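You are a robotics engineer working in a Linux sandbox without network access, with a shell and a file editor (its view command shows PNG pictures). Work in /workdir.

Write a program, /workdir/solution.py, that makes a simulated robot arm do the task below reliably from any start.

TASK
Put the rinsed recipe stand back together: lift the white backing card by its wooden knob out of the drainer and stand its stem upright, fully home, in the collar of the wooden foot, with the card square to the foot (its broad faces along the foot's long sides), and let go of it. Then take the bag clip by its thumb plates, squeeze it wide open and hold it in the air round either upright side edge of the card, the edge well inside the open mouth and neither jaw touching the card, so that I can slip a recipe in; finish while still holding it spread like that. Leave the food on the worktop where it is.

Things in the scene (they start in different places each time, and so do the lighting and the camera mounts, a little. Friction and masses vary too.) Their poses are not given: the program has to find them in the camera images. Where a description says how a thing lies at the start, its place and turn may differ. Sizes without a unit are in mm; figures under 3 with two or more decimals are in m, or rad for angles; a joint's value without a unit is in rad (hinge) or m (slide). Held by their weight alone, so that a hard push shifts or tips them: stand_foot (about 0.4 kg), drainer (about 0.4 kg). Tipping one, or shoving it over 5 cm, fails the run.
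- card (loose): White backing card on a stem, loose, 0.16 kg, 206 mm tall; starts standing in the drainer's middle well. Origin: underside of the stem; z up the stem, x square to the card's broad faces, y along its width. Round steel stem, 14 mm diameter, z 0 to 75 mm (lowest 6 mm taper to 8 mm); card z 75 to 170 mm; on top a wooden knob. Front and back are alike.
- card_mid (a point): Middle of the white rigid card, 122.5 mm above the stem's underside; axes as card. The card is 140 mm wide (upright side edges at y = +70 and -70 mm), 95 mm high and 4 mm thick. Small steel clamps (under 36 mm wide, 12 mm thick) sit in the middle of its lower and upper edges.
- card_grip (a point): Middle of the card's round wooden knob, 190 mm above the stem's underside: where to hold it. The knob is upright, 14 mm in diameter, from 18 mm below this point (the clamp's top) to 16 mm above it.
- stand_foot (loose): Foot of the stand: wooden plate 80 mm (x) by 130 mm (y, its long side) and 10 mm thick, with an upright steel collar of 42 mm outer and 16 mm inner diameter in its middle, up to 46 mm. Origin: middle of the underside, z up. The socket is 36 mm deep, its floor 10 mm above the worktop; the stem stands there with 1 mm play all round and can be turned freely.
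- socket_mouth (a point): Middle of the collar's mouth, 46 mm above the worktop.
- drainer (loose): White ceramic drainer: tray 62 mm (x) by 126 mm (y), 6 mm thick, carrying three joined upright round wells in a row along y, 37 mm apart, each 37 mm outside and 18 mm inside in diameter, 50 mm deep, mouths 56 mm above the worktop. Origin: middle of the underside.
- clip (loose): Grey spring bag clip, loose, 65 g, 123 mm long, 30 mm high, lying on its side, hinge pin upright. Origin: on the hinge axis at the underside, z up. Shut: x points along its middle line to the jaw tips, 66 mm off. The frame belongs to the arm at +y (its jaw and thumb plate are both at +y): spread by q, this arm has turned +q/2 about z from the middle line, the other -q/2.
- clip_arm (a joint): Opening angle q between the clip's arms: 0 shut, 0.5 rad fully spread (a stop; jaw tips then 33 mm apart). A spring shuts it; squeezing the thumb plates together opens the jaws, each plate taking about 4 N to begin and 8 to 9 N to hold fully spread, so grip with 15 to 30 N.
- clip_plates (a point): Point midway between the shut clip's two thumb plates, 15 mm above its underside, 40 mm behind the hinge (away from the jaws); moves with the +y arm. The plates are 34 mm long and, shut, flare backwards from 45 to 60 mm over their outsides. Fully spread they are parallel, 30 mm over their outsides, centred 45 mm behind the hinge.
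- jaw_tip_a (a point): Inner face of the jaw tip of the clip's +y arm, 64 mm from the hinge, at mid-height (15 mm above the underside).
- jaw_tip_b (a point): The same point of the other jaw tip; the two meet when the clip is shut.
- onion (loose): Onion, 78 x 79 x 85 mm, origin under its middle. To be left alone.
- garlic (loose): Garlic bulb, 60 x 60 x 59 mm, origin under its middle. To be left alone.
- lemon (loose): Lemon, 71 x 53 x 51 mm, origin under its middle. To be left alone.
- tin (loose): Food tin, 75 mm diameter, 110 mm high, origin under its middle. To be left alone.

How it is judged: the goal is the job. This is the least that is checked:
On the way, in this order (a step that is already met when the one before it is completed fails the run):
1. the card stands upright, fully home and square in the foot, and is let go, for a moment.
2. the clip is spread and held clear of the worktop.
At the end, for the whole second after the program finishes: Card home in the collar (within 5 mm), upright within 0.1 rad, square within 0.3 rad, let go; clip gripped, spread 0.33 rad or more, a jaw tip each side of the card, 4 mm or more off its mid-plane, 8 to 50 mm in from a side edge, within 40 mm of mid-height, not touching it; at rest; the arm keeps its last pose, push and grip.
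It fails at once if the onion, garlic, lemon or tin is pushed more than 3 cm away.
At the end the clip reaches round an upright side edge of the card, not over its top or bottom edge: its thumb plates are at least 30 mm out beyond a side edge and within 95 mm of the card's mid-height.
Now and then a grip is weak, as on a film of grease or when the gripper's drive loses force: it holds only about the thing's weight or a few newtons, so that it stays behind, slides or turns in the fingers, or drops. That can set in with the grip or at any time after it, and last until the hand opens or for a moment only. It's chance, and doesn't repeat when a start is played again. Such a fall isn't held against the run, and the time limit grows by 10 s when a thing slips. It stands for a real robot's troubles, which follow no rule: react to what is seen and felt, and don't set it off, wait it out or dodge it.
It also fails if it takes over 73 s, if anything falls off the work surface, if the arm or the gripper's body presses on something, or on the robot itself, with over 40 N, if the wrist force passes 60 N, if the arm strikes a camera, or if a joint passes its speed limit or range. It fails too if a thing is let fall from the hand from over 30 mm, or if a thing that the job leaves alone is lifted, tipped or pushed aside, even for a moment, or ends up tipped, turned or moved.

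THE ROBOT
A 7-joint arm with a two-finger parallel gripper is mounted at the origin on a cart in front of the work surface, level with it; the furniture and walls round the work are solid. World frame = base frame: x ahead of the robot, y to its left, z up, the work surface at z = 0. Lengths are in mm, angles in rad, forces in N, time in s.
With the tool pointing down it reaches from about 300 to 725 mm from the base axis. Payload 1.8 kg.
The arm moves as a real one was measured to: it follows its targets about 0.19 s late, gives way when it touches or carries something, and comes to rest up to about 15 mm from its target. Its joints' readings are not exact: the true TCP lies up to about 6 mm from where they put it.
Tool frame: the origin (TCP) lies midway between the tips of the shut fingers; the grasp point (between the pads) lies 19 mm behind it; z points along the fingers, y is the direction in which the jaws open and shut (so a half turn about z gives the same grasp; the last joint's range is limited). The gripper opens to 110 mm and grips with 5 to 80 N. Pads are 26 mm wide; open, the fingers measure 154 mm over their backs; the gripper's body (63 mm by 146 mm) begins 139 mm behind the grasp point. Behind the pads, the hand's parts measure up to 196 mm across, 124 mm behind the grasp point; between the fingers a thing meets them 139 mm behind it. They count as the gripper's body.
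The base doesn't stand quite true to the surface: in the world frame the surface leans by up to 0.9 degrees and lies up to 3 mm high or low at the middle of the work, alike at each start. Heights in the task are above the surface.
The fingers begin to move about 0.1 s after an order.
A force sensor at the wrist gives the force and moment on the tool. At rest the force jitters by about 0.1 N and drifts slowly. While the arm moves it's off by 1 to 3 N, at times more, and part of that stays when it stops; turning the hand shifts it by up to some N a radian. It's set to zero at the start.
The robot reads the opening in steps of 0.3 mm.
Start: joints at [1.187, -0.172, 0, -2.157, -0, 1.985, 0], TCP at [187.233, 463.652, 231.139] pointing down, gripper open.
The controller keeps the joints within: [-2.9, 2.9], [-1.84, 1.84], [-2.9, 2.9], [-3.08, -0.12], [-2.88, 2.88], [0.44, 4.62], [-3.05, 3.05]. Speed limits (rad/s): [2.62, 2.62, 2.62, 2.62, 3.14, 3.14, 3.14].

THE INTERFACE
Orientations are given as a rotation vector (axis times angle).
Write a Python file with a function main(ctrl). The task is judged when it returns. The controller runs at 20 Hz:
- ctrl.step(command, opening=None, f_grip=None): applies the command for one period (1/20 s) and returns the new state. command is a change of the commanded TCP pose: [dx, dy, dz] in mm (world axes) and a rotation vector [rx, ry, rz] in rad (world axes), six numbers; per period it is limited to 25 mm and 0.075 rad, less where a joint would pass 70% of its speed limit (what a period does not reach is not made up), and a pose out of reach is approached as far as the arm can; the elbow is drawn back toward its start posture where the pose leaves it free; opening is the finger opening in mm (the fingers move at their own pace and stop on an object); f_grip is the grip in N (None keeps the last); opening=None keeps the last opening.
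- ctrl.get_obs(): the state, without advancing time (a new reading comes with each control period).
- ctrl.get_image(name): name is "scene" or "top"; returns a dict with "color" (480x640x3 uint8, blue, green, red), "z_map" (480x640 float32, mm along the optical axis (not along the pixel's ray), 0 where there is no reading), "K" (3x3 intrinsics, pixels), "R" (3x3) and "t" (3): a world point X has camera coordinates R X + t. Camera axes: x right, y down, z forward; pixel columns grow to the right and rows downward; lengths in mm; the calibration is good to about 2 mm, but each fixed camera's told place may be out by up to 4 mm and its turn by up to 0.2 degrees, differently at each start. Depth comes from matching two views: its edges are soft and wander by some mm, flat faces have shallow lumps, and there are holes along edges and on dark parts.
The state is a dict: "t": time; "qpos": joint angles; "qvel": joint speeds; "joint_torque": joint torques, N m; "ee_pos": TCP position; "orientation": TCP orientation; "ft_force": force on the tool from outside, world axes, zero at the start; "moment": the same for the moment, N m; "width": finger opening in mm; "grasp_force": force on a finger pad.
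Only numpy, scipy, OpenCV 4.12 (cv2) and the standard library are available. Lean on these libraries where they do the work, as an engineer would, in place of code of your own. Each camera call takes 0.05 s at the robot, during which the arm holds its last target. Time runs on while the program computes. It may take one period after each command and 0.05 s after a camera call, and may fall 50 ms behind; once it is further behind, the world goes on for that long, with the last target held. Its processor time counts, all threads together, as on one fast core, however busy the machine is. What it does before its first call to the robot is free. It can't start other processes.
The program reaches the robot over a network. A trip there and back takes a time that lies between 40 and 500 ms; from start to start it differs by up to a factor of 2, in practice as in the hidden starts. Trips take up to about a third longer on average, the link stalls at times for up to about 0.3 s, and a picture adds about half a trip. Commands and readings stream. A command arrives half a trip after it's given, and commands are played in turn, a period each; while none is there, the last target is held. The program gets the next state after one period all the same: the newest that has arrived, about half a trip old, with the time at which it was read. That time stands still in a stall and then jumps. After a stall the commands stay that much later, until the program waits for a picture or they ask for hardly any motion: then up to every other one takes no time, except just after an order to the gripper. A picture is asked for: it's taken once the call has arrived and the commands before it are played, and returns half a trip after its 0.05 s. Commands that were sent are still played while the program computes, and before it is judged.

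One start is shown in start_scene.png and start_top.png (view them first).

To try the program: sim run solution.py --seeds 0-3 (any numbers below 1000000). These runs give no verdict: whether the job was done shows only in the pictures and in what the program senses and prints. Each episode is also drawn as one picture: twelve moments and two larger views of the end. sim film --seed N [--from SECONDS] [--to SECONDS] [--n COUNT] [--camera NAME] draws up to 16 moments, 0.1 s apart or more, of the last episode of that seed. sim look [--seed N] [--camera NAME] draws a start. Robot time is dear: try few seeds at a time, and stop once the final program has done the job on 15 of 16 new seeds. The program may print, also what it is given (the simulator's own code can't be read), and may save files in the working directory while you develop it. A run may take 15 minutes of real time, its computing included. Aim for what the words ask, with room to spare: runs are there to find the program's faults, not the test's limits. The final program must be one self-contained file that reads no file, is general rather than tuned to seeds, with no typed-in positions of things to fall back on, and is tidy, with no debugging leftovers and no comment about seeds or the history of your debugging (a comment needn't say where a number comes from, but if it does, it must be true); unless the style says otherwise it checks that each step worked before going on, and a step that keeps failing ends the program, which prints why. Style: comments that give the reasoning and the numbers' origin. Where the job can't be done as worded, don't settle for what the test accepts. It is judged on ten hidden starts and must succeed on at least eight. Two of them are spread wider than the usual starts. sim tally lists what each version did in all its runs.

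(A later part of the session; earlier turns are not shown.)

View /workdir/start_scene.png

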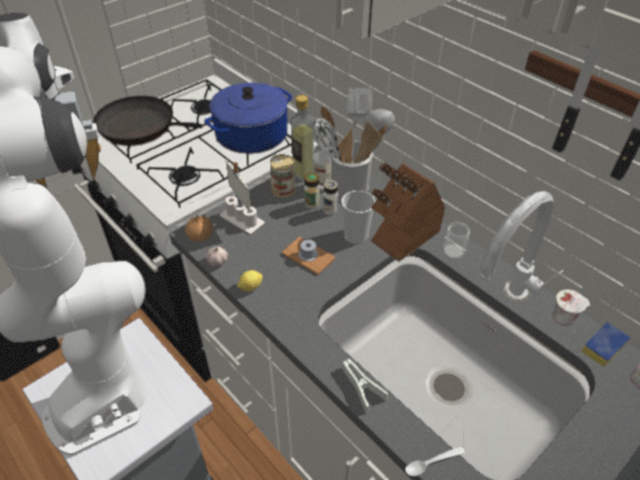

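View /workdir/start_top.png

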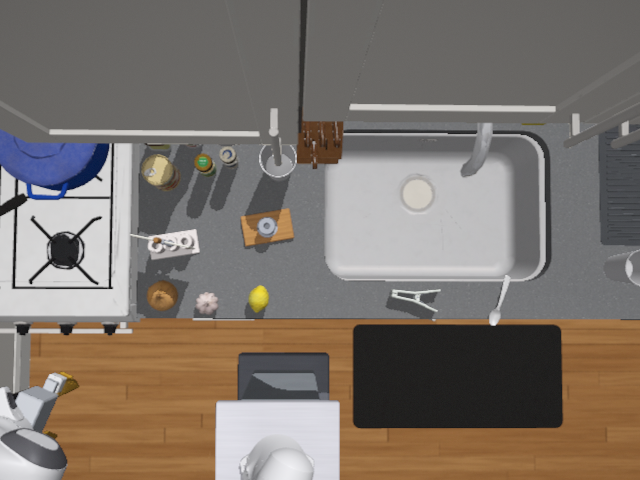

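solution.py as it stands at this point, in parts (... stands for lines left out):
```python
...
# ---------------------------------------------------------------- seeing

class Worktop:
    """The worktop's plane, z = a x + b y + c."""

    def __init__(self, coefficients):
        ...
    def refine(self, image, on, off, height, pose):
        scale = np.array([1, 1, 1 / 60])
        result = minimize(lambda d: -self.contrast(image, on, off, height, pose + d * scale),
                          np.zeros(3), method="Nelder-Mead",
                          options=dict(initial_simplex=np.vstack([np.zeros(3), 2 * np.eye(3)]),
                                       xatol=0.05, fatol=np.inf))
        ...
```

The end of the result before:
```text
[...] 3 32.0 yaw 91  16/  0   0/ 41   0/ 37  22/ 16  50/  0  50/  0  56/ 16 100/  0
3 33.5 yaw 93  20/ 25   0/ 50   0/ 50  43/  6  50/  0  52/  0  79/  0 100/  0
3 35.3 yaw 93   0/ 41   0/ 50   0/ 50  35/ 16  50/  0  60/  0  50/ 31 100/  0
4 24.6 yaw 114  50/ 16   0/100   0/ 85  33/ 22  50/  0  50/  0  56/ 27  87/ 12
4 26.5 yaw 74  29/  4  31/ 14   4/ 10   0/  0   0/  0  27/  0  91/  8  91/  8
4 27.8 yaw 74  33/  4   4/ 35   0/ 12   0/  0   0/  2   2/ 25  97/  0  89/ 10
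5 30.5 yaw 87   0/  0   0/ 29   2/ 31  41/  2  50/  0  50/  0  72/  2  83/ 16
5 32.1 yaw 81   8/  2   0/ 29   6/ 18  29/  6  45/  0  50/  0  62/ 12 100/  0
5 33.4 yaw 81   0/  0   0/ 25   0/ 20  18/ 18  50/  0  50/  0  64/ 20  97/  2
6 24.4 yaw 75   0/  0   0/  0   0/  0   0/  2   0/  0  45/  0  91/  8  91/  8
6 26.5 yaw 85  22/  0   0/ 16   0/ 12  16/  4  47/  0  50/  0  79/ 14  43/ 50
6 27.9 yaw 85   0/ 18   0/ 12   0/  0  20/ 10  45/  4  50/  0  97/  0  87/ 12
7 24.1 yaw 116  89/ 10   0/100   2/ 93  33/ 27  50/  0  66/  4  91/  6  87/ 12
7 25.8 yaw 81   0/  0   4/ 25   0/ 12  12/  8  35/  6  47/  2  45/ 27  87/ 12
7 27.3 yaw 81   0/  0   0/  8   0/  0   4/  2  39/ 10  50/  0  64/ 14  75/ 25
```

```bash
cd /workdir; cat > solution.py <<'E'
"""Stand the recipe card in its foot, then hold the spread bag clip round one side edge of it.

Cameras and joint readings together are good to about 10 mm, but the stem finds the socket only
from 4 mm off (16 mm bore, 8 mm tip). So the drainer serves as a gauge: the hand centres itself by
feel on the card standing in the well, which gives the offset between camera and arm, and then
moves by the distance from well to socket seen in one and the same picture. The offset felt in the
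socket in turn places the clip round the card.

Lengths are in mm, angles in rad, forces in N. A "place" is an (x, y) on the worktop, a "pose" of
a thing is (x, y, yaw), and a "height" is measured square to the worktop.
"""
from collections import deque

import cv2
import numpy as np
from scipy.ndimage import map_coordinates
from scipy.optimize import minimize
from scipy.spatial.transform import Rotation

DT = 0.05
UP = np.array([0.0, 0.0, 1.0])

# Sizes and weights from the task description.
WELL_FLOOR, WELL_MOUTH, WELL_PITCH = 6.0, 56.0, 37.0
SOCKET_FLOOR, SOCKET_MOUTH = 10.0, 46.0
CARD_MID, CARD_TOP, CARD_HALF_WIDTH = 122.5, 170.0, 70.0
KNOB_BOTTOM, KNOB_MID, KNOB_TOP = 172.0, 190.0, 206.0
CLIP_HEIGHT, CLIP_JAW = 30.0, 64.0
CARD_WEIGHT, CLIP_WEIGHT = 1.57, 0.64

# Things are looked for in this box (x0, x1, y0, y1): the arm's reach ahead of its cart.
REACH = (280, 780, -620, 620)


class Failed(Exception):
    """The job cannot go on; the message says why."""


class Retry(Exception):
    """A step went wrong in a way that a fresh look and a fresh grip may put right."""


class Dropped(Retry):
    """The fingers have closed on nothing."""


def turn(xy, angle):
    c, s = np.cos(angle), np.sin(angle)
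    return np.asarray(xy, float) @ np.array([[c, s], [-s, c]])


def wrap(angle, period=2 * np.pi):
    return (angle + period / 2) % period - period / 2


def bearing(xy):
    return np.arctan2(xy[1], xy[0])


def distance(a, b):
    return np.linalg.norm(np.asarray(a)[..., :2] - np.asarray(b)[..., :2], axis=-1)


def line(a, b, step=2.0):
    return np.linspace(a, b, int(distance(a, b) / step) + 1)


def rectangle(half_x, half_y):
    corners = [(half_x, half_y), (-half_x, half_y), (-half_x, -half_y), (half_x, -half_y)]
    return np.vstack([line(corners[i - 1], corners[i])[1:] for i in range(4)])


def circle(radius, count):
    angles = np.arange(count) * 2 * np.pi / count
    return radius * np.c_[np.cos(angles), np.sin(angles)]


def mirrored(*lines):
    points = np.vstack(lines)
    return np.vstack([points, points * [1, -1]])


def around(xy, half):
    return xy[0] - half, xy[0] + half, xy[1] - half, xy[1] + half


# ------------------------------------------------------------------------------------ seeing
# Depth has lumps of several mm, so it only sorts high from low. Places come from outlines in the
# colour picture, laid at the heights that the things are known to have.

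class Worktop:
    """The worktop's plane, z = a x + b y + c."""

    def __init__(self, abc):
        self.abc = np.asarray(abc, float)
        normal = np.r_[-self.abc[:2], 1.0]
        self.normal = normal / np.linalg.norm(normal)

    @classmethod
    def fit(cls, points, grey):
        level = (np.abs(points[:, 2]) < 20) & (points[:, 0] > 300) & (np.abs(points[:, 1]) < 900)
        # The hob is nearly level with the worktop and would tilt the fit; its shade tells it apart.
        usual = np.median(grey[level & (np.hypot(points[:, 0], points[:, 1]) < 700)])
        p = points[level & (np.abs(grey - usual) < 0.15 * usual)].astype(float)
        rows = np.c_[p[:, :2], np.ones(len(p))]
        keep = np.ones(len(p), bool)
        for _ in range(6):
            abc = np.linalg.lstsq(rows[keep], p[keep, 2], rcond=None)[0]
            miss = rows @ abc - p[:, 2]
            keep = np.abs(miss) < 2 * miss[keep].std() + 1
        return cls(abc)

    def z(self, p):
        return p[..., 0] * self.abc[0] + p[..., 1] * self.abc[1] + self.abc[2]

    def height(self, p):
        return p[..., 2] - self.z(p)

    def point(self, place, height):
        place = np.asarray(place, float)
        return np.concatenate([place, self.z(place)[..., None]], -1) + height * self.normal

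    def place(self, point):
        return (point - self.height(point) * self.normal)[:2]

    def pointing_down(self, yaw):
        """The tool square to the worktop, its x axis at `yaw`."""
        return Rotation.from_rotvec(np.cross(UP, self.normal)) * Rotation.from_euler("xz", [np.pi, yaw])


class View:
    """One picture, with the worktop as this camera sees it, so that its height error cancels."""

    def __init__(self, image, worktop=None):
        self.K, self.R, self.t = image["K"], image["R"], image["t"]
        self.eye = -self.R.T @ self.t
        blue, green, red = cv2.split(image["color"].astype(np.float32))
        self.grey = (blue + green + red) / 3
        self.warm = red - blue
        self.wood = self.warm / (3 * self.grey + 30)      # a ratio, so shadows hardly change it
        self.depth = np.where(image["z_map"] > 0, image["z_map"], np.nan)
        v, u = np.indices(self.depth.shape, np.float32)
        rays = np.dstack([u, v, np.ones_like(u)]) @ (np.linalg.inv(self.K).T @ self.R).astype(np.float32)
        self.cloud = rays * self.depth[..., None] + self.eye.astype(np.float32)
        self.worktop = worktop or Worktop.fit(self.cloud[::2, ::2].reshape(-1, 3), self.grey[::2, ::2].ravel())
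        self.height = self.worktop.height(self.cloud)

    def place(self, pixel, height):
        ray = self.R.T @ np.linalg.solve(self.K, [pixel[0], pixel[1], 1.0])
        along = (height - self.worktop.height(self.eye)) / (ray[2] - self.worktop.abc[:2] @ ray[:2])
        return self.worktop.place(self.eye + along * ray)

    def at(self, image, points, order=1):
        p = (points @ self.R.T + self.t) @ self.K.T
        return map_coordinates(image, [p[..., 1] / p[..., 2], p[..., 0] / p[..., 2]], order=order)

    def sample(self, image, places, height):
        return self.at(image, self.worktop.point(places, height))

    def contrast(self, image, on, off, height, pose):
        """Mean of `image` on a thing's points `on`, less its mean on the points `off` beside them."""
        values = self.sample(image, turn(np.vstack([on, off]), pose[2]) + pose[:2], height)
        return values[:len(on)].mean() - values[len(on):].mean()

    def search(self, image, on, off, height, period, box, cell):
        """The pose of highest contrast within `box`, to a cell and 0.1 rad, and that contrast."""
        xs, ys = np.arange(box[0], box[1], cell), np.arange(box[2], box[3], cell)
        plan = self.sample(image, np.dstack(np.meshgrid(xs, ys, indexing="ij")), height)
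        n = int(np.linalg.norm(np.vstack([on, off]), axis=1).max() / cell) + 2
        best = (-np.inf,)
        for yaw in np.arange(0, period, 0.1):
            kernel = np.zeros((2 * n + 1, 2 * n + 1), np.float32)
            for points, weight in ((on, 1 / len(on)), (off, -1 / len(off))):
                np.add.at(kernel, tuple(np.rint(turn(points, yaw) / cell).astype(int).T + n), weight)
            _, score, _, (j, i) = cv2.minMaxLoc(cv2.filter2D(plan, -1, kernel))
            best = max(best, (score, xs[i], ys[j], yaw))
        return np.array(best[1:]), best[0]

    def refine(self, image, on, off, height, pose):
        scale = np.array([1, 1, 1 / 60])                  # a turn counts by what it moves 60 mm out
        result = minimize(lambda d: -self.contrast(image, on, off, height, pose + d * scale),
                          np.zeros(3), method="Nelder-Mead",
                          options=dict(initial_simplex=np.vstack([np.zeros(3), 2 * np.eye(3)]),
                                       xatol=0.05, fatol=np.inf))
        return pose + result.x * scale

    def low(self, image):
        """`image` without the floor, the sink's bottom and tall things."""
        return np.where(np.abs(self.height - 20) > 50, 0, image).astype(np.float32)

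    def raised(self):
        """1 where something stands higher than the drainer; thin tall things often show as holes."""
        return cv2.dilate((~(self.height < WELL_MOUTH + 20)).astype(np.float32), np.ones((3, 3), np.uint8))

    def thin_bright(self):
        disc = cv2.getStructuringElement(cv2.MORPH_ELLIPSE, (9, 9))
        return np.clip(cv2.morphologyEx(self.grey, cv2.MORPH_TOPHAT, disc) / 50, 0, 1)


def fit_foot(view, pose):
    """Fit the edges of the 80 x 130 wooden plate, from 2 mm inside to 2 mm outside."""
    return view.refine(np.clip(view.wood, 0, 0.4), rectangle(38, 63), rectangle(42, 67), 6, pose)


def find_foot(view, box=REACH):
    """A wooden rectangle with a steel middle, which rules out the onion and the lemon."""
    pose, score = view.search(view.low(np.clip(view.wood / 0.2, 0, 1)),
                              np.vstack([rectangle(35, 60), rectangle(30, 52)]),
                              np.vstack([rectangle(45, 70), circle(12, 120)]), 10, np.pi, box, 3.0)
    return fit_foot(view, pose) if score > 0.45 else None


def find_wells(view, near):
    """The three wells' places, from the outline of the white 62 x 126 tray."""
    pose, _ = view.search(view.grey, rectangle(27, 59), rectangle(35, 67), WELL_FLOOR, np.pi, around(near, 110), 2.0)
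    pose = view.refine(view.grey, rectangle(29, 61), rectangle(33, 65), WELL_FLOOR, pose)
    return pose[:2] + turn([(0, -WELL_PITCH), (0, 0), (0, WELL_PITCH)], pose[2])


# The shut clip's top edges (jaws, thumb plates, hinge) as measured in the top view, and the gaps beside them.
CLIP_ON = mirrored(line((64, 6.5), (0, 10.5)), line((0, 10.5), (-55, 27)), line((0, 0), (0, 8)))
CLIP_OFF = mirrored(line((64, 14), (0, 18)), line((0, 18), (-53, 34)), line((-14, 6), (-57, 19)),
                    line((45, 0), (12, 0)), line((72, 0), (72, 8)))


def find_clip(view):
    """Pose of the hinge, the yaw toward the jaw tips."""
    thin = view.low(view.thin_bright())
    pose, _ = view.search(thin, CLIP_ON, CLIP_OFF, CLIP_HEIGHT, 2 * np.pi, REACH, 3.0)
    pose = view.refine(view.grey, CLIP_ON, CLIP_OFF, CLIP_HEIGHT, pose)
    return pose if view.contrast(thin, CLIP_ON, CLIP_OFF, CLIP_HEIGHT, pose) > 0.5 else None


# The card's top edge either side of its clamp, and the strips beside it and beyond its ends.
CARD_ON = np.vstack([line((20, 0), (68, 0)), line((-20, 0), (-68, 0))])
CARD_OFF = np.vstack([CARD_ON + (0, 5.5), CARD_ON - (0, 5.5),
                      line((73, 0), (81, 0), 0.8), line((-73, 0), (-81, 0), 0.8)])


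def find_card_in_drainer(view):
    """Pose of the knob, the yaw along the card's width: a small, high, wooden spot on a bright line."""
    top = WELL_FLOOR + CARD_TOP
    near_top = cv2.dilate((np.abs(view.height - top) < 50).astype(np.uint8), np.ones((9, 9), np.uint8))
    raised = view.raised()
    yaws = np.arange(0, np.pi, 0.015)
    edges = np.stack([turn(CARD_ON, yaw) for yaw in yaws])
    across = np.c_[-np.sin(yaws), np.cos(yaws)][:, None]
    count, labels, stats, centres = cv2.connectedComponentsWithStats((view.wood > 0.12).astype(np.uint8))
    best, best_score = None, 18.0                         # grey levels; the edge stands out by about 40 to 90
    for i in range(1, count):
        if not (12 <= stats[i, cv2.CC_STAT_AREA] <= 90 and near_top[int(centres[i, 1]), int(centres[i, 0])]):
            continue
        spot = cv2.dilate((labels == i).astype(np.uint8), np.ones((3, 3), np.uint8))
        m = cv2.moments(spot * np.clip(view.warm - 15, 0, None))
        # The lit top of the knob outweighs its side, so the spot lies just below the top.
        knob = view.place((m["m10"] / m["m00"], m["m01"] / m["m00"]), WELL_FLOOR + KNOB_TOP - 3)
        if knob[0] < REACH[0] or np.linalg.norm(knob) > REACH[1]:
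            continue
        profile = np.stack([view.sample(view.grey, knob + edges + d * across, top).mean(1) for d in range(-8, 9)])
        ridge = (profile[5:-5] - (profile[:-10] + profile[10:]) / 2).max(0)
        score = ridge * view.sample(raised, knob + edges, top).mean(1)
        if score.max() > best_score:
            best, best_score = np.r_[knob, yaws[score.argmax()]], score.max()
    return best


def find_card_in_foot(view, foot):
    """Pose of the middle of the card's top edge; the knob does not show against the wooden foot."""
    top = SOCKET_FLOOR + CARD_TOP
    thin = view.thin_bright() * view.raised()
    pose, _ = view.search(thin, CARD_ON, CARD_OFF, top, np.pi, around(foot, 100), 2.0)
    pose = view.refine(view.grey, CARD_ON, CARD_OFF, top, pose)
    # 1 mm of play over 30 mm of straight stem lets the top edge lean 12 mm at most.
    if view.contrast(thin, CARD_ON, CARD_OFF, top, pose) > 0.35 and distance(pose, foot) < 18:
        return pose
    return None


def find_cupboard(view):
    """(front x, underside z) of what hangs over the work at the wrist's height, handles included."""
    p = view.cloud.reshape(-1, 3)
    p = p[(p[:, 2] > 560) & (p[:, 2] < 730) & (p[:, 0] > 450) & (p[:, 0] < 800) & (np.abs(p[:, 1]) < 380)]
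    if len(p) < 200:
        return None
    front = np.partition(p[:, 0], 30)[30]                 # the 30 nearest points may be strays
    return front, np.percentile(p[p[:, 0] < front + 45, 2], 2)


def stem_offset(view, foot, tip_height):
    """How far the hanging stem is from the socket's axis, to about 5 mm; zero if it does not show."""
    stem = (distance(view.cloud, foot) < 45) & (view.height > tip_height + 18) & (view.height < tip_height + 58)
    if stem.sum() < 15:
        return np.zeros(2)
    away = (foot[:2] - view.eye[:2]) / distance(foot, view.eye)
    # Soft depth edges pull so thin a rod toward its background, by 4 mm on average in trials.
    return np.median(view.cloud[stem][:, :2], axis=0) - foot[:2] - 4 * away


def share_seen_through(view, points):
    """The share of `points` at which the camera sees only things well behind them."""
    nearest = cv2.erode(np.nan_to_num(view.depth, nan=1e4), np.ones((5, 5), np.uint8))
    return np.mean(view.at(nearest, points, order=0) - (points @ view.R.T + view.t)[:, 2] > 35)


# ------------------------------------------------------------------------------------ moving

# Link table (a, d, alpha); with it the joint readings give the reported TCP.
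LINKS = [(0, 333, 0), (0, 0, -np.pi / 2), (0, 316, np.pi / 2), (82.5, 0, np.pi / 2),
         (-82.5, 384, -np.pi / 2), (0, 0, np.pi / 2), (88, 0, np.pi / 2)]
FLANGE, TCP = 107.0, 348.3              # from the last link's origin
WRIST_TOP, WRIST_RADIUS = 426.0, 44.0   # the wrist's cap above the TCP, from the top camera's depth

# The arm is a spring on each joint (N m/rad) plus one at the flange (N m/mm^2, N m/rad), with dry
# friction (N m) that leaves the tool up to 10 mm off. These figures match logged motion to about
# 1 mm. Joints 1 and 3 get only about half their friction: they are mostly sliding anyway, as the
# elbow is drawn back, and the full amount makes the hand sway.
JOINT_STIFFNESS = np.array([40, 30, 50, 25, 35, 25, 10.0])
FLANGE_STIFFNESS = np.array([400e-6] * 3 + [15.0] * 3)
FRICTION = np.array([0.35, 0.95, 0.35, 0.8, 0.85, 0.76, 0.36])
TORQUE_BIAS = np.array([0, -0.2, 0, 0.12, 0, -0.28, 0.08])
LAG = 5                                 # periods from a command to its reading: 0.19 s plus a network trip


def jacobians(q):
    """The Jacobians of the TCP and of the flange."""
    frame, origins, axes = np.eye(4), [], []
    for (a, d, alpha), angle in zip(LINKS, q):
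        ca, sa, c, s = np.cos(alpha), np.sin(alpha), np.cos(angle), np.sin(angle)
        frame = frame @ np.array([[c, -s, 0, a], [s * ca, c * ca, -sa, -sa * d],
                                  [s * sa, c * sa, ca, ca * d], [0, 0, 0, 1]])
        origins.append(frame[:3, 3])
        axes.append(frame[:3, 2])
    origins, axes = np.array(origins), np.array(axes)
    return [np.c_[np.cross(axes, origins[-1] + reach * axes[-1] - origins), axes].T for reach in (TCP, FLANGE)]


def between(a, b):
    """Shift and turn from the tool pose a to b, each a (position, Rotation)."""
    return np.r_[b[0] - a[0], (b[1] * a[1].inv()).as_rotvec()]


def shifted(pose, change):
    return pose[0] + change[:3], Rotation.from_rotvec(change[3:]) * pose[1]


class Arm:
    """Steers a working point, `lever` beyond the TCP along the fingers, with the tool pointing down."""

    def __init__(self, ctrl, worktop, cupboard):
        self.ctrl, self.worktop, self.cupboard = ctrl, worktop, cupboard
        self.state = ctrl.get_obs()
        self.lever = 0.0
        self.goal = self.pose[0]
        self.yaw = bearing(self.pose[1].apply([1, 0, 0]))   # never wrapped, so it tracks the last joint
        self.commanded = self.pose
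        self.path = deque([self.pose] * (LAG + 2), LAG + 2)
        self.integral = np.zeros(7)
        self.wrenches = deque([np.zeros(6)], 8)
        self.zero = np.zeros(6)
        self.load = 0.0                 # weight in the hand
        self.watch = None               # called after each period; raises if the grip is lost
        self.grip_order = {}
        self.stalled = self.late = False

    @property
    def pose(self):
        return np.array(self.state["ee_pos"]), Rotation.from_rotvec(self.state["orientation"])

    @property
    def point(self):
        position, rotation = self.pose
        return position + rotation.apply([0, 0, self.lever])

    @property
    def place(self):
        return self.worktop.place(self.point)

    @property
    def height(self):
        return self.worktop.height(self.point)

    @property
    def width(self):
        return self.state["width"]

    def set_lever(self, lever):
        self.goal = self.goal + self.path[-1][1].apply([0, 0, lever - self.lever])
        self.lever = lever

    def tare(self):
        self.zero = self.zero + self.wrench(4)

    def wrench(self, periods=2):
        return np.mean(list(self.wrenches)[-periods:], axis=0) - self.zero

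    def side_force(self):
        """Level force at the working point. Over this long lever the moment is far quieter than the force."""
        moment = self.wrench()[3:]
        return np.array([-moment[1], moment[0], 0]) * 1000 / (TCP - FLANGE + self.lever)

    def grip(self, opening, force):
        self.grip_order = dict(opening=opening, f_grip=force)

    def picture(self, name):
        image = self.ctrl.get_image(name)
        self.state = self.ctrl.get_obs()
        self.late = False
        return image

    def tool_goal(self):
        """The TCP pose for the goal. Far back and high up, the tool leans to keep the wrist off the cupboard."""
        rotation = self.worktop.pointing_down(self.yaw)
        if self.cupboard:
            front, underside = self.cupboard
            tall = self.lever + WRIST_TOP
            share = np.clip((self.goal[2] + tall - (underside - 36)) / 32, 0, 1)
            lean = share * max(0, self.goal[0] + WRIST_RADIUS + 15 - front) / tall
            rotation = Rotation.from_rotvec([0, -lean, 0]) * rotation
        return self.goal - rotation.apply([0, 0, self.lever]), rotation

    def step(self, shift=0.0, twist=0.0, friction=FRICTION):
        """Move the goal for one period, and command it plus the spring stretch that overcomes friction."""
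        self.goal, self.yaw = self.goal + shift, self.yaw + twist
        self.path.append(self.tool_goal())
        jac, flange = jacobians(self.state["qpos"])
        inverse = np.linalg.pinv(jac)
        # The gains were tuned on a model of the arm, for lags of 2 to 6 periods and friction off by up to 20%.
        speed_error = between(self.path[0], self.path[1]) / DT - jac @ self.state["qvel"]
        error = inverse @ (between(self.pose, self.path[1]) + 0.14 * speed_error) * (not self.stalled)
        speed = inverse @ between(self.path[-2], self.path[-1]) / DT
        self.integral = np.clip(self.integral + 0.4 * DT * np.clip(error, -0.004, 0.004), -0.01, 0.01)
        torque = friction * np.clip((0.2 * speed + error) / 0.003, -1, 1) + TORQUE_BIAS + jac[2] * self.load / 1000
        stiffness = np.diag(JOINT_STIFFNESS) + flange.T @ (FLANGE_STIFFNESS[:, None] * flange)
        target = shifted(self.path[-1], jac @ (np.linalg.solve(stiffness, torque) + self.integral))
        # Stay within the controller's limits per period, since it would drop the excess unreported.
        change = between(self.commanded, target)
        change /= max(1, np.linalg.norm(change[:3]) / 24, np.linalg.norm(change[3:]) / 0.072,
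                      np.abs(inverse @ change).max() / 0.08)
        self.commanded = shifted(self.commanded, change)
        before = self.state["t"]
        self.state = self.ctrl.step(change, **self.grip_order)
        self.grip_order = {}
        self.late |= self.stalled and self.state["t"] == before
        self.stalled = self.state["t"] == before
        self.wrenches.append(np.r_[self.state["ft_force"], self.state["moment"]])
        # Turning the hand shifts the reading by up to 8 N; 25 N is a collision, and well short of harm.
        if np.linalg.norm(self.wrench()[:3] + self.zero[:3]) > 25:
            raise Failed("the hand ran into something")
        if self.watch:
            self.watch()

    def give(self, ignore):
        """One period's shift along a side force above `ignore`: 14 mm/s per N, 9 mm/s at most."""
        force = self.side_force()
        size = np.linalg.norm(force)
        return force / (size + 1e-9) * np.clip(14 * (size - ignore), 0, 9) * DT * (not self.stalled)

    def follow(self, path, length, yaw, speed, ignore=np.inf):
        """Run smoothly along path(0..1) at a mean `speed`, accelerating at under 1 m/s^2."""
        twist = yaw - self.yaw
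        n = int(max(length / speed, abs(twist) / 0.9, np.sqrt(length / 160), np.sqrt(abs(twist)), 0.2) / DT)
        u = np.arange(n + 1) / n
        u = u * u * (3 - 2 * u)
        for a, b in zip(u[:-1], u[1:]):
            self.step(path(b) - path(a) + self.give(ignore), (b - a) * twist)

    def move(self, place=None, height=None, yaw=None, speed=280.0, ignore=np.inf):
        """Go straight to a place, height and yaw; what is not named is kept."""
        change = self.worktop.point(self.worktop.place(self.goal) if place is None else place,
                                    self.worktop.height(self.goal) if height is None else height) - self.goal
        self.follow(lambda u: u * change, np.linalg.norm(change), self.yaw if yaw is None else yaw, speed, ignore)

    def hold(self, seconds, ignore=np.inf):
        for _ in range(round(seconds / DT)):
            self.step(self.give(ignore))

    def settle(self, tolerance, longest=1.2):
        """Wait until the working point has stayed at its goal for three periods."""
        if self.late:
            self.picture("top")         # commands stay late after a stall until a picture is waited for
        good = 0
        for _ in range(round(longest / DT)):
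            self.step()
            good = good + 1 if np.linalg.norm(self.point - self.goal) < tolerance else 0
            if good == 3:
                break

    def stop_pressing(self):
        self.goal = np.r_[self.goal[:2], self.point[2]]
        self.path.extend([self.tool_goal()] * (LAG + 2))

    def lower(self, lowest, speed, give_below=-np.inf, firm=5.0):
        """Go down until something pushes back; return the height at which it began to, or None.

        A firm stop soon passes `firm`. A thing sliding up in a weak grip pushes back with only about
        twice its weight, but keeps doing so, which the stem's taper finding the bore does not.
        """
        began, periods = None, 0
        while self.worktop.height(self.goal) > lowest - 15:     # the soft arm needs 15 mm to build up the push
            self.step(-speed * DT * self.worktop.normal + self.give(0.25 if self.height < give_below else np.inf))
            push = self.wrench()[2]
            if push < 0.45 * firm:
                began, periods = None, 0
            elif not self.stalled:
                began, periods = self.height if began is None else began, periods + 1
            if (push > firm and periods >= 2) or periods >= 11:
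                break
            if began is None and self.height < lowest:
                break
        self.stop_pressing()
        return began

    def work_fingers(self, opening, force, speed, ignore=np.inf):
        """Open or shut at `speed`; left to themselves the fingers strike at about 400 mm/s."""
        for width in np.linspace(self.width, opening, int(abs(opening - self.width) / speed / DT) + 2)[1:]:
            self.grip(width, force)
            self.step(self.give(ignore))

    def rest(self):
        """Take the friction push off, which leaves each joint stuck fast where it is."""
        for _ in range(4):
            self.step(friction=0.0)


# ------------------------------------------------------------------------------------ the job

TRAVEL_HEIGHT = SOCKET_FLOOR + KNOB_TOP + 22    # the empty fingers clear the knob
LOOKOUT = (270.0, -370.0)                       # beside the cart, where the arm hides none of the work
CARD_GRIP, CLIP_GRIP = 50.0, 25.0
PLATE_GRASP = 43.0      # behind the hinge: the plates' middle is at 40 shut and 45 spread
HINGE_TO_PADS = 45.0
JAW_REACH = HINGE_TO_PADS + CLIP_JAW * np.cos(0.25)     # from the pads to the spread jaw tips
BITE = 29.0             # how far the tips reach in from the card's edge: the middle of 8 to 50
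STANDOFF = CARD_HALF_WIDTH + JAW_REACH + 22     # this far from the stem the clip can swing clear of the card
# The joint readings put the TCP about 4 mm further from the base than the cameras do (mean of trials).
STRETCH = 1.007


class Job:
    def __init__(self, ctrl):
        self.top, self.scene = View(ctrl.get_image("top")), View(ctrl.get_image("scene"))
        self.foot = find_foot(self.top)
        if self.foot is None:
            raise Failed("the foot is not to be seen")
        self.clip = self.clip_home = find_clip(self.top)
        if self.clip is None:
            raise Failed("the clip is not to be seen")
        self.clutter = np.vstack([view.cloud[view.height > 80] for view in (self.top, self.scene)])
        # Each camera's told place is off by its own few mm, so start from their mean.
        self.scene_shift = (fit_foot(self.scene, self.foot) - self.foot) * [1, 1, 0]
        self.offset = np.clip(self.scene_shift[:2] / 2, -5, 5)
        worktop = Worktop((self.top.worktop.abc + self.scene.worktop.abc) / 2)
        level = worktop.z(self.foot)
        self.worktop = Worktop(worktop.abc + [0, 0, np.clip(level, -4, 4) - level])    # said to be near z = 0
        self.arm = Arm(ctrl, self.worktop, find_cupboard(self.scene))
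        self.card = None                # pose of the card's top edge, once it stands in the foot
        self.flip = 0.0                 # clip's yaw less the tool's: 0 or pi
        self.clip_sink = 0.0            # tool height at which the held clip lies on the worktop
        self.weak_periods = 0

    def say(self, text):
        print(f"{self.arm.state['t']:5.1f} s  {text}")

    def aim(self, place):
        """The arm's coordinates for a place in the top picture."""
        return np.asarray(place)[:2] * STRETCH + self.offset

    def learn_offset(self, place):
        """The stem is at `place`. Only across the pads does that say where the hand is."""
        across = turn([0, 1], self.arm.yaw)
        self.offset = self.offset + across * ((self.arm.place - self.aim(place)) @ across)

    def wrist_yaw(self, yaw, place, period):
        """`yaw`, give or take whole periods, nearest the present one within the last joint's range."""
        choices = yaw + period * np.arange(-4, 5)
        strain = np.maximum(np.abs(choices - bearing(place)) - 2.75, 0)     # the joint stops at 3.05
        return choices[np.argmin(100 * strain + np.abs(choices - self.arm.yaw))]

    def let_go(self, opening):
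        arm = self.arm
        arm.watch, arm.load = None, 0.0
        arm.work_fingers(arm.width + 14, 10, 35)          # gently at first, so as not to flick the thing
        arm.grip(opening, 20)
        arm.hold(0.3)
        arm.set_lever(0.0)

    def look(self):
        """Take the empty hand out of the way and see where everything is now."""
        arm = self.arm
        arm.move(height=TRAVEL_HEIGHT, speed=200)
        arm.move(LOOKOUT, yaw=self.wrist_yaw(arm.yaw, LOOKOUT, np.pi), speed=350)
        self.top = View(arm.picture("top"), self.top.worktop)
        self.foot = find_foot(self.top, around(self.foot, 130))
        if self.foot is None:
            raise Failed("the foot is hidden or knocked over")
        self.card = find_card_in_foot(self.top, self.foot)

    def out_of_square(self, yaw):
        return wrap(self.foot[2] + np.pi / 2 - yaw, np.pi)

    # ---- the card

    def grip_card(self, knob, hole, floor):
        """Grip the card, which stands in `hole`, so that it ends upright and the hole is not pushed."""
        arm = self.arm
        arm.grip(60, 5)
        arm.move(self.aim(knob), TRAVEL_HEIGHT, self.wrist_yaw(knob[2], knob, np.pi), speed=320)
        arm.settle(4)
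        # The pads close across the card's faces, their tips level with the knob's lower end. There they
        # cover the whole knob, and too low they would still pass the clamp, which is thinner than it.
        arm.move(height=floor + KNOB_BOTTOM + 1, speed=80)
        arm.settle(1.2)
        arm.set_lever(arm.height - floor)                 # from now on steer the stem's tip
        arm.grip(44, 5)
        arm.hold(0.3)
        arm.tare()
        arm.work_fingers(8, 5, 40, ignore=0.12)
        if distance(knob, hole) > 4:                      # it leans: right it while it can turn in the pads
            arm.move(arm.place + hole[:2] - knob[:2], ignore=0.12)
        # At 5 N the pads press the stem sideways with under 1 N, too little to slide the drainer.
        # The hand follows that force, and the grip is tightened only as it fades.
        for force in (5, 8, 14, 25, CARD_GRIP):
            arm.grip(0, force)
            arm.hold(0.2, ignore=0.12)
            for _ in range(25):
                if np.linalg.norm(arm.side_force()) < 0.3:
                    break
                arm.hold(DT, ignore=0.12)
        if not 7 < arm.width < 17:                        # the 14 mm knob reads 10.5 in the soft pads
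            raise Retry("the knob is not between the fingers")
        self.learn_offset(hole)
        arm.watch = self.watch_card

    def watch_card(self):
        if self.arm.width < 6:
            raise Dropped("the card slid out of the fingers")

    def lift_card(self):
        """Raise the card halfway up its well, and weigh it while the well would still catch it."""
        arm = self.arm
        arm.load = CARD_WEIGHT
        arm.move(height=WELL_FLOOR + 16, speed=60, ignore=0.3)
        arm.hold(0.5, ignore=0.2)
        weight = -arm.wrench(5)[2]
        if weight < 0.5 * CARD_WEIGHT or arm.state["grasp_force"] < 0.4 * CARD_GRIP:
            arm.lower(WELL_FLOOR, 25)
            raise Retry(f"weak grip on the card ({weight:.1f} N lifted, {arm.state['grasp_force']:.0f} N grip)")

    def carrying_height(self, well):
        """Height for the stem's tip: 22 mm, most of what the knob can slide, over all that is on the way."""
        way = line(well, self.foot[:2], 10)
        points = self.top.cloud[(self.top.height > WELL_MOUTH) & (distance(self.top.cloud, well) > 90)]
        points = points[distance(points[:, None], way).min(1) < 20]
        tallest = np.percentile(self.worktop.height(points), 90) if len(points) > 20 else WELL_MOUTH
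        return tallest + 22

    def insert_stem(self, socket):
        """Lower the stem into the socket expected at `socket`, trying round about if it meets the collar."""
        arm = self.arm
        hover = SOCKET_MOUTH + 8
        # The card may hang lower than it was gripped, so the whole way down is felt for.
        arm.hold(0.25)
        arm.tare()
        if arm.lower(hover + 9, 45, firm=6.0) is not None:
            arm.set_lever(arm.lever + arm.height - SOCKET_MOUTH)
        arm.move(height=hover)
        # Tries 6 mm apart leave no point more than 3.5 mm from one of them.
        grid = 6.0 * np.array([(i + j / 2, j * np.sqrt(3) / 2) for i in range(-7, 8) for j in range(-7, 8)])
        untried, tried, sightings = socket + grid, socket, []
        for attempt in range(16):
            if attempt < 3:
                # If the card has swung in the fingers only the camera can tell. Its guess is coarser
                # than the gauge's, so it counts only if it is far off or the gauge's has missed.
                arm.settle(1.5)
                view = View(arm.picture("scene"), self.scene.worktop)
                sightings.append(arm.place - stem_offset(view, self.foot + self.scene_shift, arm.height))
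            seen = np.mean(sightings, axis=0)
            trust = 1.0 if distance(seen, socket) > 14 else 0.5 * (attempt > 0)
            tried = untried[distance(untried, socket + trust * (seen - socket)).argmin()]
            untried = untried[distance(untried, tried) > 1]
            arm.move(tried)
            arm.settle(1.3, 0.8)
            arm.tare()
            began = arm.lower(SOCKET_FLOOR - 6, 24, give_below=SOCKET_MOUTH - 1)
            if began is None:
                raise Failed("the stem met neither the collar nor the socket's floor")
            if began < SOCKET_MOUTH - 6:
                self.say(f"stem in the socket at try {attempt + 1}, its tip {arm.height:.1f} mm up")
                return
            if abs(arm.height - SOCKET_MOUTH) > 3:        # it stands on the collar, so it has slid in the pads
                arm.set_lever(arm.lever + arm.height - SOCKET_MOUTH)
            arm.move(height=SOCKET_MOUTH + 6)
        raise Failed("the stem does not find the socket")

    def square_card(self):
        """Turn the card in the socket; turning it in the air would swing a stem that is off the tool's axis."""
        arm = self.arm
        arm.move(yaw=arm.yaw + self.out_of_square(arm.yaw), ignore=0.4)
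        arm.hold(0.4, ignore=0.4)
        self.learn_offset(self.foot)

    def move_card_to_foot(self):
        arm = self.arm
        knob = find_card_in_drainer(self.top)
        if knob is None:
            raise Failed("the card stands neither in the drainer nor in the foot")
        wells = find_wells(self.top, knob)
        well = wells[distance(wells, knob).argmin()]
        if distance(well, knob) > 28:                     # 2 mm of play lets the knob lean about 20 mm
            raise Failed("the card does not stand in a well")
        height = self.carrying_height(well)
        self.grip_card(knob, well, WELL_FLOOR)
        socket = arm.place + (self.foot[:2] - well) * STRETCH
        self.lift_card()
        self.say("card lifted")
        arm.move(height=height, speed=100)
        arm.move(socket, speed=220)
        self.insert_stem(socket)

    def stand_card(self):
        for _ in range(4):
            try:
                if self.card is None:
                    self.move_card_to_foot()
                else:
                    knob = self.foot[:2] + (self.card - self.foot)[:2] * KNOB_MID / CARD_TOP
                    self.grip_card(np.r_[knob, self.card[2]], self.foot, SOCKET_FLOOR)
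                self.square_card()
            except Retry as why:
                self.say(why)
            self.let_go(60)
            self.look()
            if self.card is not None:
                askew = self.out_of_square(self.card[2])
                self.say(f"card stands in the foot, {abs(askew):.2f} rad off square, "
                         f"leaning {distance(self.card, self.foot) / CARD_TOP:.2f} rad")
                if abs(askew) < 0.12:
                    return
        raise Failed("the card would not stand square in the foot")

    # ---- the clip

    def clearance(self, place, yaw, height, opening, points):
        """Room between `points` and the hand, a wedge of fingers under the 63 x 146 body."""
        points = points[distance(points, place) < 160]
        up = self.worktop.height(points) - height
        x, y = np.abs(turn(points[:, :2] - place, -yaw)).T
        body = up > 140
        gap = np.hypot(np.maximum(x - np.where(body, 32, 16), 0),
                       np.maximum(y - np.where(body, 73, opening / 2 + np.clip(10 + 0.35 * up, 0, 40)), 0))
        gap = np.sort(gap[(up > 0) & (up < 330)])
        return gap[12] if len(gap) > 12 else np.inf       # a dozen points may be strays

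    def choose_edge(self, middle, height):
        """The clip's yaw at the end: toward the nearer side edge, unless the hand has no room there."""
        clutter = self.clutter[self.clutter[:, 0] > middle[0] + 45]      # what stands behind the card
        choices = []
        for yaw in (self.card[2], self.card[2] + np.pi):
            stations = middle - turn([(CARD_HALF_WIDTH + JAW_REACH - BITE, 0), (STANDOFF, 0)], yaw)
            room = min(self.clearance(station, yaw, height, 30, clutter) for station in stations)
            room = min(room, 750 - np.linalg.norm(stations[1]))
            choices.append((-min(room, 18), distance(stations[1], self.clip), yaw))
        return min(choices)[2]

    def grip_clip(self):
        arm = self.arm
        grasp = self.aim(self.clip[:2] + turn([-PLATE_GRASP, 0], self.clip[2]))
        yaw = self.wrist_yaw(self.clip[2], grasp, np.pi)
        self.flip = abs(wrap(self.clip[2] - yaw))
        if self.clearance(grasp, yaw, 4, 84, self.top.cloud[self.top.height > CLIP_HEIGHT + 12]) < 2:
            raise Failed("the clip lies where the fingers have no room")
        arm.grip(84, CLIP_GRIP)                           # 12 mm to spare beside each flared plate
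        arm.move(grasp, yaw=yaw)
        arm.move(height=CLIP_HEIGHT + 15)
        arm.settle(2)
        arm.tare()
        # The pads must cover the plates' height without resting on the worktop, so feel for it.
        touched = arm.lower(-8, 30, firm=4.0)
        if touched is not None and arm.height > 16:
            raise Retry("a finger came down on something beside the thumb plates")
        self.clip_sink = 3 + (0 if touched is None else arm.height)
        arm.move(grasp, self.clip_sink)
        arm.settle(1.5, 0.6)
        arm.work_fingers(20, CLIP_GRIP, 70)
        arm.hold(0.3)
        if not 24 < arm.width < 33:                       # the spread plates, 30 mm, read 28 in the soft pads
            raise Retry(f"the clip is not spread (fingers {arm.width:.0f} mm apart)")
        arm.watch, arm.load, self.weak_periods = self.watch_clip, CLIP_WEIGHT, 0

    def watch_clip(self):
        if self.arm.width < 23:
            raise Dropped("the clip slid out of the fingers")
        # The plates need 9 N to stay spread; at 34 mm the clip is still open by more than 0.4 rad.
        weak = self.arm.width > 34 or self.arm.state["grasp_force"] < 10
        self.weak_periods = self.weak_periods + 1 if weak else 0
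        if self.weak_periods == 4:
            raise Retry("the grip no longer holds the clip spread")

    def check_clip_level(self, share):
        """A clip that turns in the pads changes no reading but the depth: its jaws are gone from their place."""
        view = View(self.arm.picture("scene"), self.scene.worktop)
        jaws = np.array([(HINGE_TO_PADS + 0.97 * d, side * (7 + 0.25 * d), z)
                         for d in range(26, 62, 5) for side in (-1, 1) for z in (-18, -12, -6)])
        position, rotation = self.arm.pose
        gone = share_seen_through(view, position + rotation.apply(jaws * [np.cos(self.flip), 1, 1]))
        if gone > share:
            raise Retry(f"the clip has turned in the fingers ({gone:.0%} of its jaws out of place)")

    def circle_card(self, place, clip_yaw):
        """Take the clip to `place` round the robot's side of the card, keeping STANDOFF from its stem."""
        arm = self.arm
        centre, height = self.aim(self.foot), self.worktop.height(arm.goal)
        ends = np.array([self.worktop.place(arm.goal), place]) - centre
        radii, angles = np.linalg.norm(ends, axis=1), bearing(ends.T) % (2 * np.pi)

        def path(u):
            return self.worktop.point(centre + turn([np.interp(u, [0, 1], radii), 0],
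                                                    np.interp(u, [0, 1], angles)), height)

        length = np.hypot(radii[1] - radii[0], radii.mean() * (angles[1] - angles[0]))
        arm.follow(path, length, self.wrist_yaw(clip_yaw - self.flip, place, 2 * np.pi), 240)

    def back_off_card(self, height=None):
        """Draw the hand straight away from the stem until the clip is clear of the card."""
        away = self.arm.place - self.aim(self.foot)
        if np.linalg.norm(away) < STANDOFF - 8:
            self.arm.move(self.aim(self.foot) + turn([STANDOFF, 0], bearing(away)), height, speed=100)

    def put_clip_back(self):
        """Lay a badly held clip where it first lay, known to be free; the worktop presses it level again."""
        arm = self.arm
        arm.watch = self.watch_clip_kept
        if arm.height > 35:
            self.back_off_card()
            self.circle_card(self.aim(self.clip_home[:2] + turn([-PLATE_GRASP, 0], self.clip_home[2])),
                             self.clip_home[2])
            arm.hold(0.3)
        arm.grip(20, 14)
        arm.tare()
        arm.lower(self.clip_sink + 2, 55, firm=14.0)

    def watch_clip_kept(self):
        if self.arm.width < 23:
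            raise Dropped("the clip slid out of the fingers")

    def respread_clip(self):
        """The jaws have shut on the card, and pulling them off could tip the stand: grip afresh on the spot."""
        arm = self.arm
        arm.watch = self.watch_clip_kept
        arm.stop_pressing()
        arm.hold(0.4)
        if arm.width > 33:
            arm.grip(72, CLIP_GRIP)
            arm.hold(0.3)
            arm.work_fingers(20, CLIP_GRIP, 90)
            arm.hold(0.4)
        arm.watch, self.weak_periods = self.watch_clip, 0

    def present_clip(self):
        arm = self.arm
        middle = self.aim(self.foot[:2] + (self.card - self.foot)[:2] * CARD_MID / CARD_TOP)
        level = SOCKET_FLOOR + CARD_MID - CLIP_HEIGHT / 2
        yaw = self.choose_edge(middle, level)
        self.grip_clip()
        self.say(f"clip spread, fingers {arm.width:.1f} mm apart")
        if distance(arm.place, self.aim(self.foot)) < STANDOFF - 8:
            arm.move(height=self.clip_sink + 35)
            self.back_off_card(self.clip_sink + WELL_MOUTH + 5)
        arm.move(height=self.clip_sink + level, speed=150)
        # Arrive with the jaws at least 1 rad off the scene camera's line of sight, or the fingers hide them.
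        station = middle - turn([STANDOFF, 0], yaw)
        sight = bearing(station - self.scene.eye[:2])
        aside = wrap(yaw - sight)
        self.circle_card(station, sight + np.copysign(max(abs(aside), 1.0), aside))
        arm.hold(0.15)
        self.check_clip_level(0.35)
        arm.move(yaw=arm.yaw + wrap(yaw - self.flip - arm.yaw))
        arm.settle(2.5, 0.6)
        for _ in range(3):
            try:
                arm.move(middle - turn([CARD_HALF_WIDTH + JAW_REACH - BITE, 0], yaw), speed=60)
                arm.settle(1.5, 0.8)
                arm.rest()
                break
            except Dropped:
                raise
            except Retry as why:
                if distance(arm.place, middle) > CARD_HALF_WIDTH + JAW_REACH:
                    raise
                self.say(why)
                self.respread_clip()
        else:
            raise Failed("the clip will not stay spread round the card")
        self.check_clip_level(0.6)                        # now partly hidden, so only a gross turn shows
        miss = np.linalg.norm(arm.point - arm.goal)
        if miss > 6:
            raise Retry(f"the hand stopped {miss:.0f} mm from its place")
        self.say(f"clip held round the card's edge, fingers {arm.width:.1f} mm apart, hand {miss:.1f} mm off its aim")

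    def hold_clip_round_card(self):
        for _ in range(4):
            self.clip = find_clip(self.top)
            if self.clip is None:
                raise Failed("the clip does not lie on its side on the worktop")
            try:
                return self.present_clip()
            except Retry as why:
                self.say(why)
                if self.arm.load and not isinstance(why, Dropped):
                    try:
                        self.put_clip_back()
                    except Dropped as why:
                        self.say(why)
            self.let_go(84)
            self.look()
            if self.card is None or abs(self.out_of_square(self.card[2])) > 0.2:
                self.stand_card()
        raise Failed("the clip could not be held round the card")


def main(ctrl):
    try:
        job = Job(ctrl)
        job.stand_card()
        job.hold_clip_round_card()
    except Failed as why:
        print("Stopped:", why)
E
cat > go.sh <<'E'
#!/bin/bash
# run solution.py with logging (and optional fault injection in $EXTRA)
cat solution.py ${EXTRA:-/dev/null} wrap.txt > dev.py
for s in "$@"; do sed "s#logs/new_%d.pkl'%os.getpid()#logs/s$s.pkl'#" dev.py > dev_$s.py; done
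printf '%s\n' "$@" | xargs -P 3 -I{} sh -c 'sim run dev_{}.py --seeds {} > logs/s{}.txt 2>&1; rm dev_{}.py'
for s in "$@"; do grep -v '^1 run\|printed:' logs/s$s.txt | sed 's/(forces smoothed.*limit)//'; done
E
cat > dbg.txt <<'E'

np.set_printoptions(suppress=True,precision=2)
def _trace(cls,name,f):
    g=getattr(cls,name)
    def h(self,*a,**k):
        r=g(self,*a,**k); print('        .',name,f(self,r,*a)); return r
    setattr(cls,name,h)
_trace(Job,'learn_offset',lambda s,r,p:(s.offset,'resid',s.arm.place-s.aim(p),'at',p[:2]))
_trace(Job,'lift_card',lambda s,r:s.arm.wrench(5)[2].round(2))
_trace(Job,'choose_edge',lambda s,r,*a:round(r,2))
_trace(Arm,'lower',lambda s,r,*a:(r and round(float(r),1),round(float(s.height),1),s.place))
_sst=share_seen_through
def share_seen_through(*a):
    r=_sst(*a);print('        . gone',round(r,2));return r
E
EXTRA=dbg.txt ./go.sh 147 177 206
```

```text
seed 147: ran (36.77 s, 0.42 s of it while the program computed)
  peaks : {'wrist_N': 28.8, 'joint_speed': 0.44}
            . learn_offset (array([ 3.8 , -2.55]), 'resid', array([-0.67, -1.9 ]), 'at', array([623.27, 227.15]))
            . lift_card -1.03
      7.7 s  card lifted
            . lower (None, 60.9, array([584.4 , -15.63]))
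    Stopped: the hand ran into something
seed 147 drawn, picture: /workdir/pics/film_32_147.png
seed 177: ran (35.87 s, 0.46 s of it while the program computed)
  peaks : {'wrist_N': 33.35, 'joint_speed': 0.45}
            . learn_offset (array([-5.66, -0.22]), 'resid', array([-0.17, -0.75]), 'at', array([524.25, 177.04]))
            . lift_card -1.35
      7.4 s  card lifted
            . lower (None, 61.3, array([591.66, -33.02]))
    Stopped: the hand ran into something
seed 177 drawn, picture: /workdir/pics/film_30_177.png
seed 206: ran (38.05 s, 0.74 s of it while the program computed)
  peaks : {'wrist_N': 9.26, 'joint_speed': 0.53}
            . learn_offset (array([-0.36,  0.14]), 'resid', array([ 1.03, -1.9 ]), 'at', array([634.86, -27.54]))
            . lift_card -1.44
      8.4 s  card lifted
            . lower (None, 61.7, array([618.59, 237.2 ]))
            . lower (46.7, 46.4, array([619.05, 237.92]))
            . lower (46.9, 46.7, array([622.69, 232.84]))
            . lower (10.7, 10.5, array([624.26, 242.01]))
     20.0 s  stem in the socket at try 3, its tip 10.5 mm up
            . learn_offset (array([ 4.63, -0.38]), 'resid', array([0.13, 1.2 ]), 'at', array([613.33, 238.28]))
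     24.7 s  card stands in the foot, 0.00 rad off square, leaning 0.00 rad
            . choose_edge 1.47
            . lower (0.7, 0.9, array([ 414.82, -251.12]))
     31.6 s  clip spread, fingers 28.3 mm apart
            . gone 0.04
            . gone 0.0
     36.7 s  clip held round the card's edge, fingers 28.3 mm apart, hand 0.7 mm off its aim
seed 206 drawn, picture: /workdir/pics/film_31_206.png
```

View /workdir/pics/film_32_147.png

```bash
cd /workdir; python3 - <<'E'
import pickle,numpy as np
from solution import *
np.set_printoptions(suppress=True,precision=2,linewidth=200)
for s in (147,177):
    L,I=pickle.load(open('logs/s%s.pkl'%s,'rb'));t=View(I[0][1]);print(find_foot(t),find_cupboard(View(I[1][1])))
    for l in L[150:260:6]:
        o=l[2];R=Rotation.from_rotvec(o['orientation']);print(round(o['t'],2),o['ee_pos']+R.apply([0,0,173]),o['ee_pos']-R.apply([0,0,426]),o['ft_force'],o['width'])
E
```

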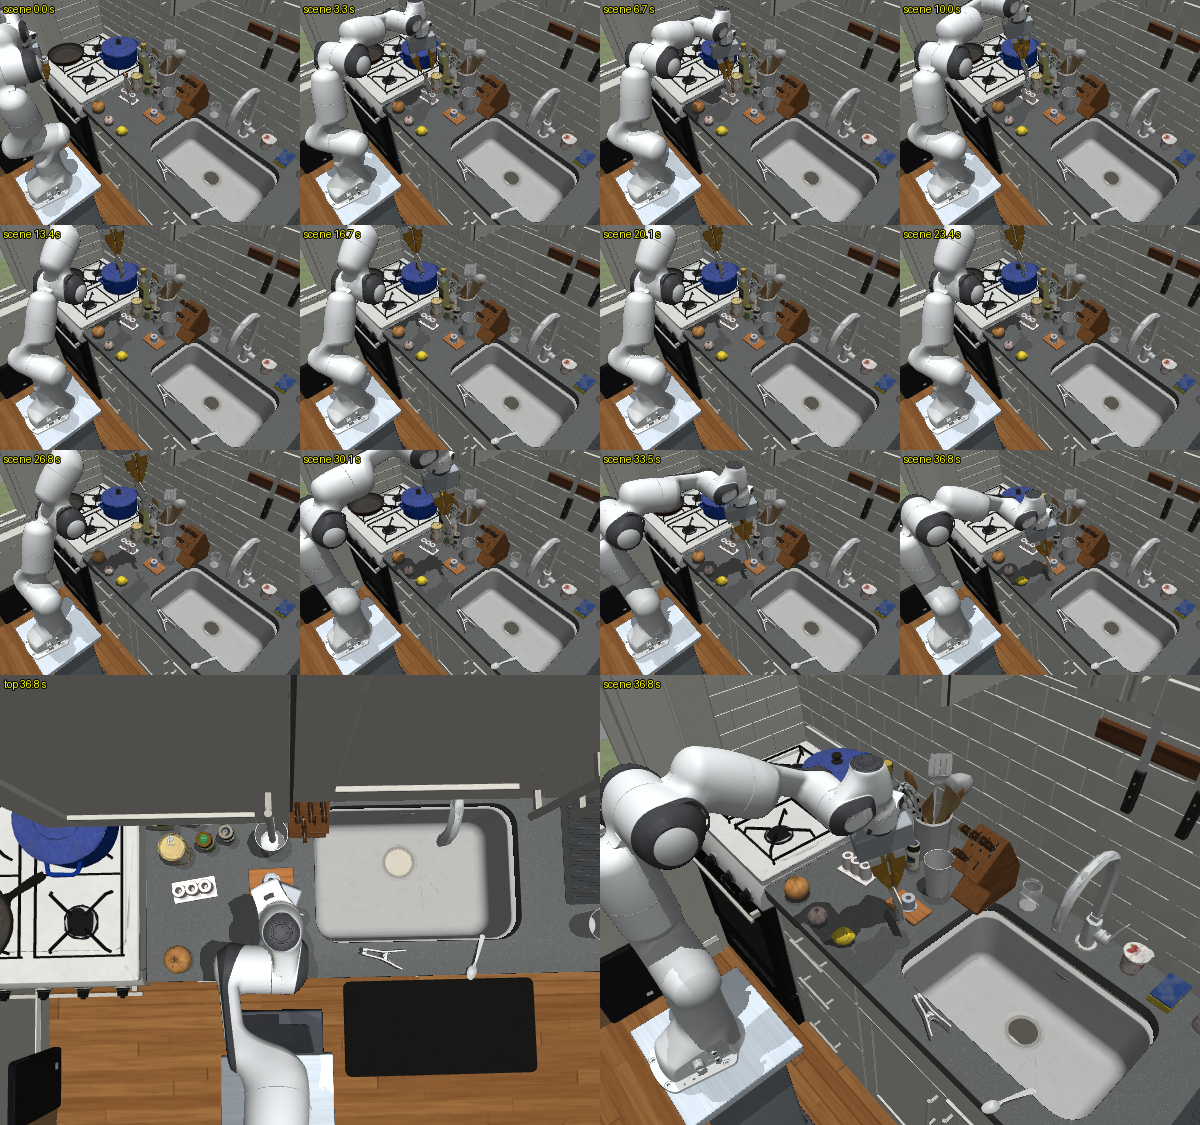

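```text
[640.68   5.61   0.03] (np.float32(648.2894), np.float32(639.8772))
8.22 [633.73 223.81  22.53] [609.17 233.58 620.95] [ 0.43  0.3  -1.63] 10.512
8.53 [635.35 224.24  30.78] [599.9  234.   628.65] [ 0.46 -0.29 -2.  ] 10.512
8.82 [633.07 226.16  45.23] [589.28 233.21 642.58] [ 0.28  0.73 -0.53] 10.512
9.12 [631.31 225.08  63.7 ] [587.64 233.16 661.05] [ 0.78 -0.44 -1.62] 10.512
9.43 [630.63 225.53  86.84] [587.24 233.73 684.21] [-0.91  0.11 -1.63] 10.512
9.72 [629.93 226.01 114.01] [586.88 234.43 711.4 ] [ 0.68  0.6  -1.09] 10.512
10.0 [628.09 225.74 142.93] [585.3  234.42 740.34] [ 1.06  0.65 -1.37] 10.512
10.32 [628.81 226.45 174.62] [583.41 234.4  771.84] [ 0.4  -0.52 -0.09] 10.512
10.62 [625.97 225.34 189.77] [586.21 236.01 787.35] [ 0.34 -0.55 -1.56] 10.512
10.93 [619.69 225.62 228.71] [583.42 236.89 826.51] [ 0.49 -0.59 -0.93] 10.512
11.22 [606.63 218.4  266.23] [586.8  236.57 864.62] [-0.81 -0.51 -0.39] 10.512
11.53 [617.59 223.25 292.66] [577.5  233.46 890.23] [ 0.68 -0.54 -0.48] 10.512
11.82 [613.33 222.78 322.1 ] [554.15 224.41 918.17] [-0.01  0.34 -0.86] 10.512
12.12 [610.87 221.89 330.95] [546.57 221.31 926.49] [ 0.22 -0.46 -1.09] 10.512
12.43 [610.49 221.74 331.69] [545.92 221.03 927.2 ] [ 0.08 -0.13 -1.42] 10.512
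12.72 [609.87 221.52 333.03] [544.73 220.54 928.48] [ 0.45 -0.09 -1.25] 10.512
13.03 [609.2  221.26 334.51] [543.42 219.99 929.89] [ 0.28  0.22 -0.74] 10.512
13.32 [608.59 221.04 335.81] [542.27 219.5  931.12] [ 0.08  0.3  -1.23] 10.512
13.62 [607.97 220.78 337.12] [541.09 219.   932.37] [ 0.34 -0.13 -1.06] 10.512
[647.55 -21.59   0.03] (np.float32(642.09436), np.float32(645.4126))
8.22 [523.   177.87  35.79] [522.27 183.19 634.76] [ 0.03  0.4  -1.54] 10.512
8.53 [522.71 177.75  51.  ] [521.86 183.28 649.97] [-0.17  0.01 -1.54] 10.512
8.82 [522.28 177.94  70.27] [521.46 183.24 669.24] [ 0.64 -0.29 -1.78] 10.512
9.12 [521.74 178.18  94.52] [520.91 183.33 693.49] [-0.69  0.08 -2.08] 10.512
9.43 [521.22 178.26 123.51] [520.43 183.46 722.49] [-0.32  0.52 -1.74] 10.512
9.72 [520.51 178.22 154.18] [519.69 183.58 753.15] [ 0.44  1.01 -1.97] 10.512
10.03 [518.93 177.78 190.63] [517.74 183.32 789.6 ] [-0.01  0.21 -1.48] 10.512
10.32 [517.61 177.27 227.93] [516.73 183.49 826.9 ] [ 0.22  0.15 -1.13] 10.512
10.62 [515.82 176.45 267.57] [515.66 183.78 866.53] [-0.65 -0.01 -1.45] 10.512
10.92 [512.75 175.27 308.18] [514.51 184.09 907.11] [ 0.51 -1.12 -0.95] 10.512
11.22 [493.73 170.04 342.11] [522.48 187.3  940.17] [-1.62 -0.74  0.31] 10.512
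11.53 [508.16 175.27 366.16] [512.56 183.87 965.08] [ 0.64  0.02 -0.68] 10.512
11.82 [506.49 175.39 386.31] [491.13 175.98 985.11] [-0.13  0.02 -1.62] 10.512
12.12 [506.43 175.52 386.76] [490.62 175.78 985.56] [-0.11  0.15 -1.67] 10.512
12.42 [506.04 175.43 387.61] [489.66 175.41 986.38] [-0.    0.16 -1.25] 10.512
12.72 [505.71 175.37 388.98] [488.11 174.85 987.72] [-0.07 -0.17 -1.44] 10.512
13.03 [505.44 175.32 390.1 ] [486.84 174.37 988.81] [ 0.02  0.14 -1.61] 10.512
13.32 [505.21 175.3  391.  ] [485.8  174.   989.68] [ 0.08  0.2  -1.39] 10.512
13.62 [504.77 175.17 392.01] [484.62 173.55 990.67] [ 0.14  0.21 -1.66] 10.512
```

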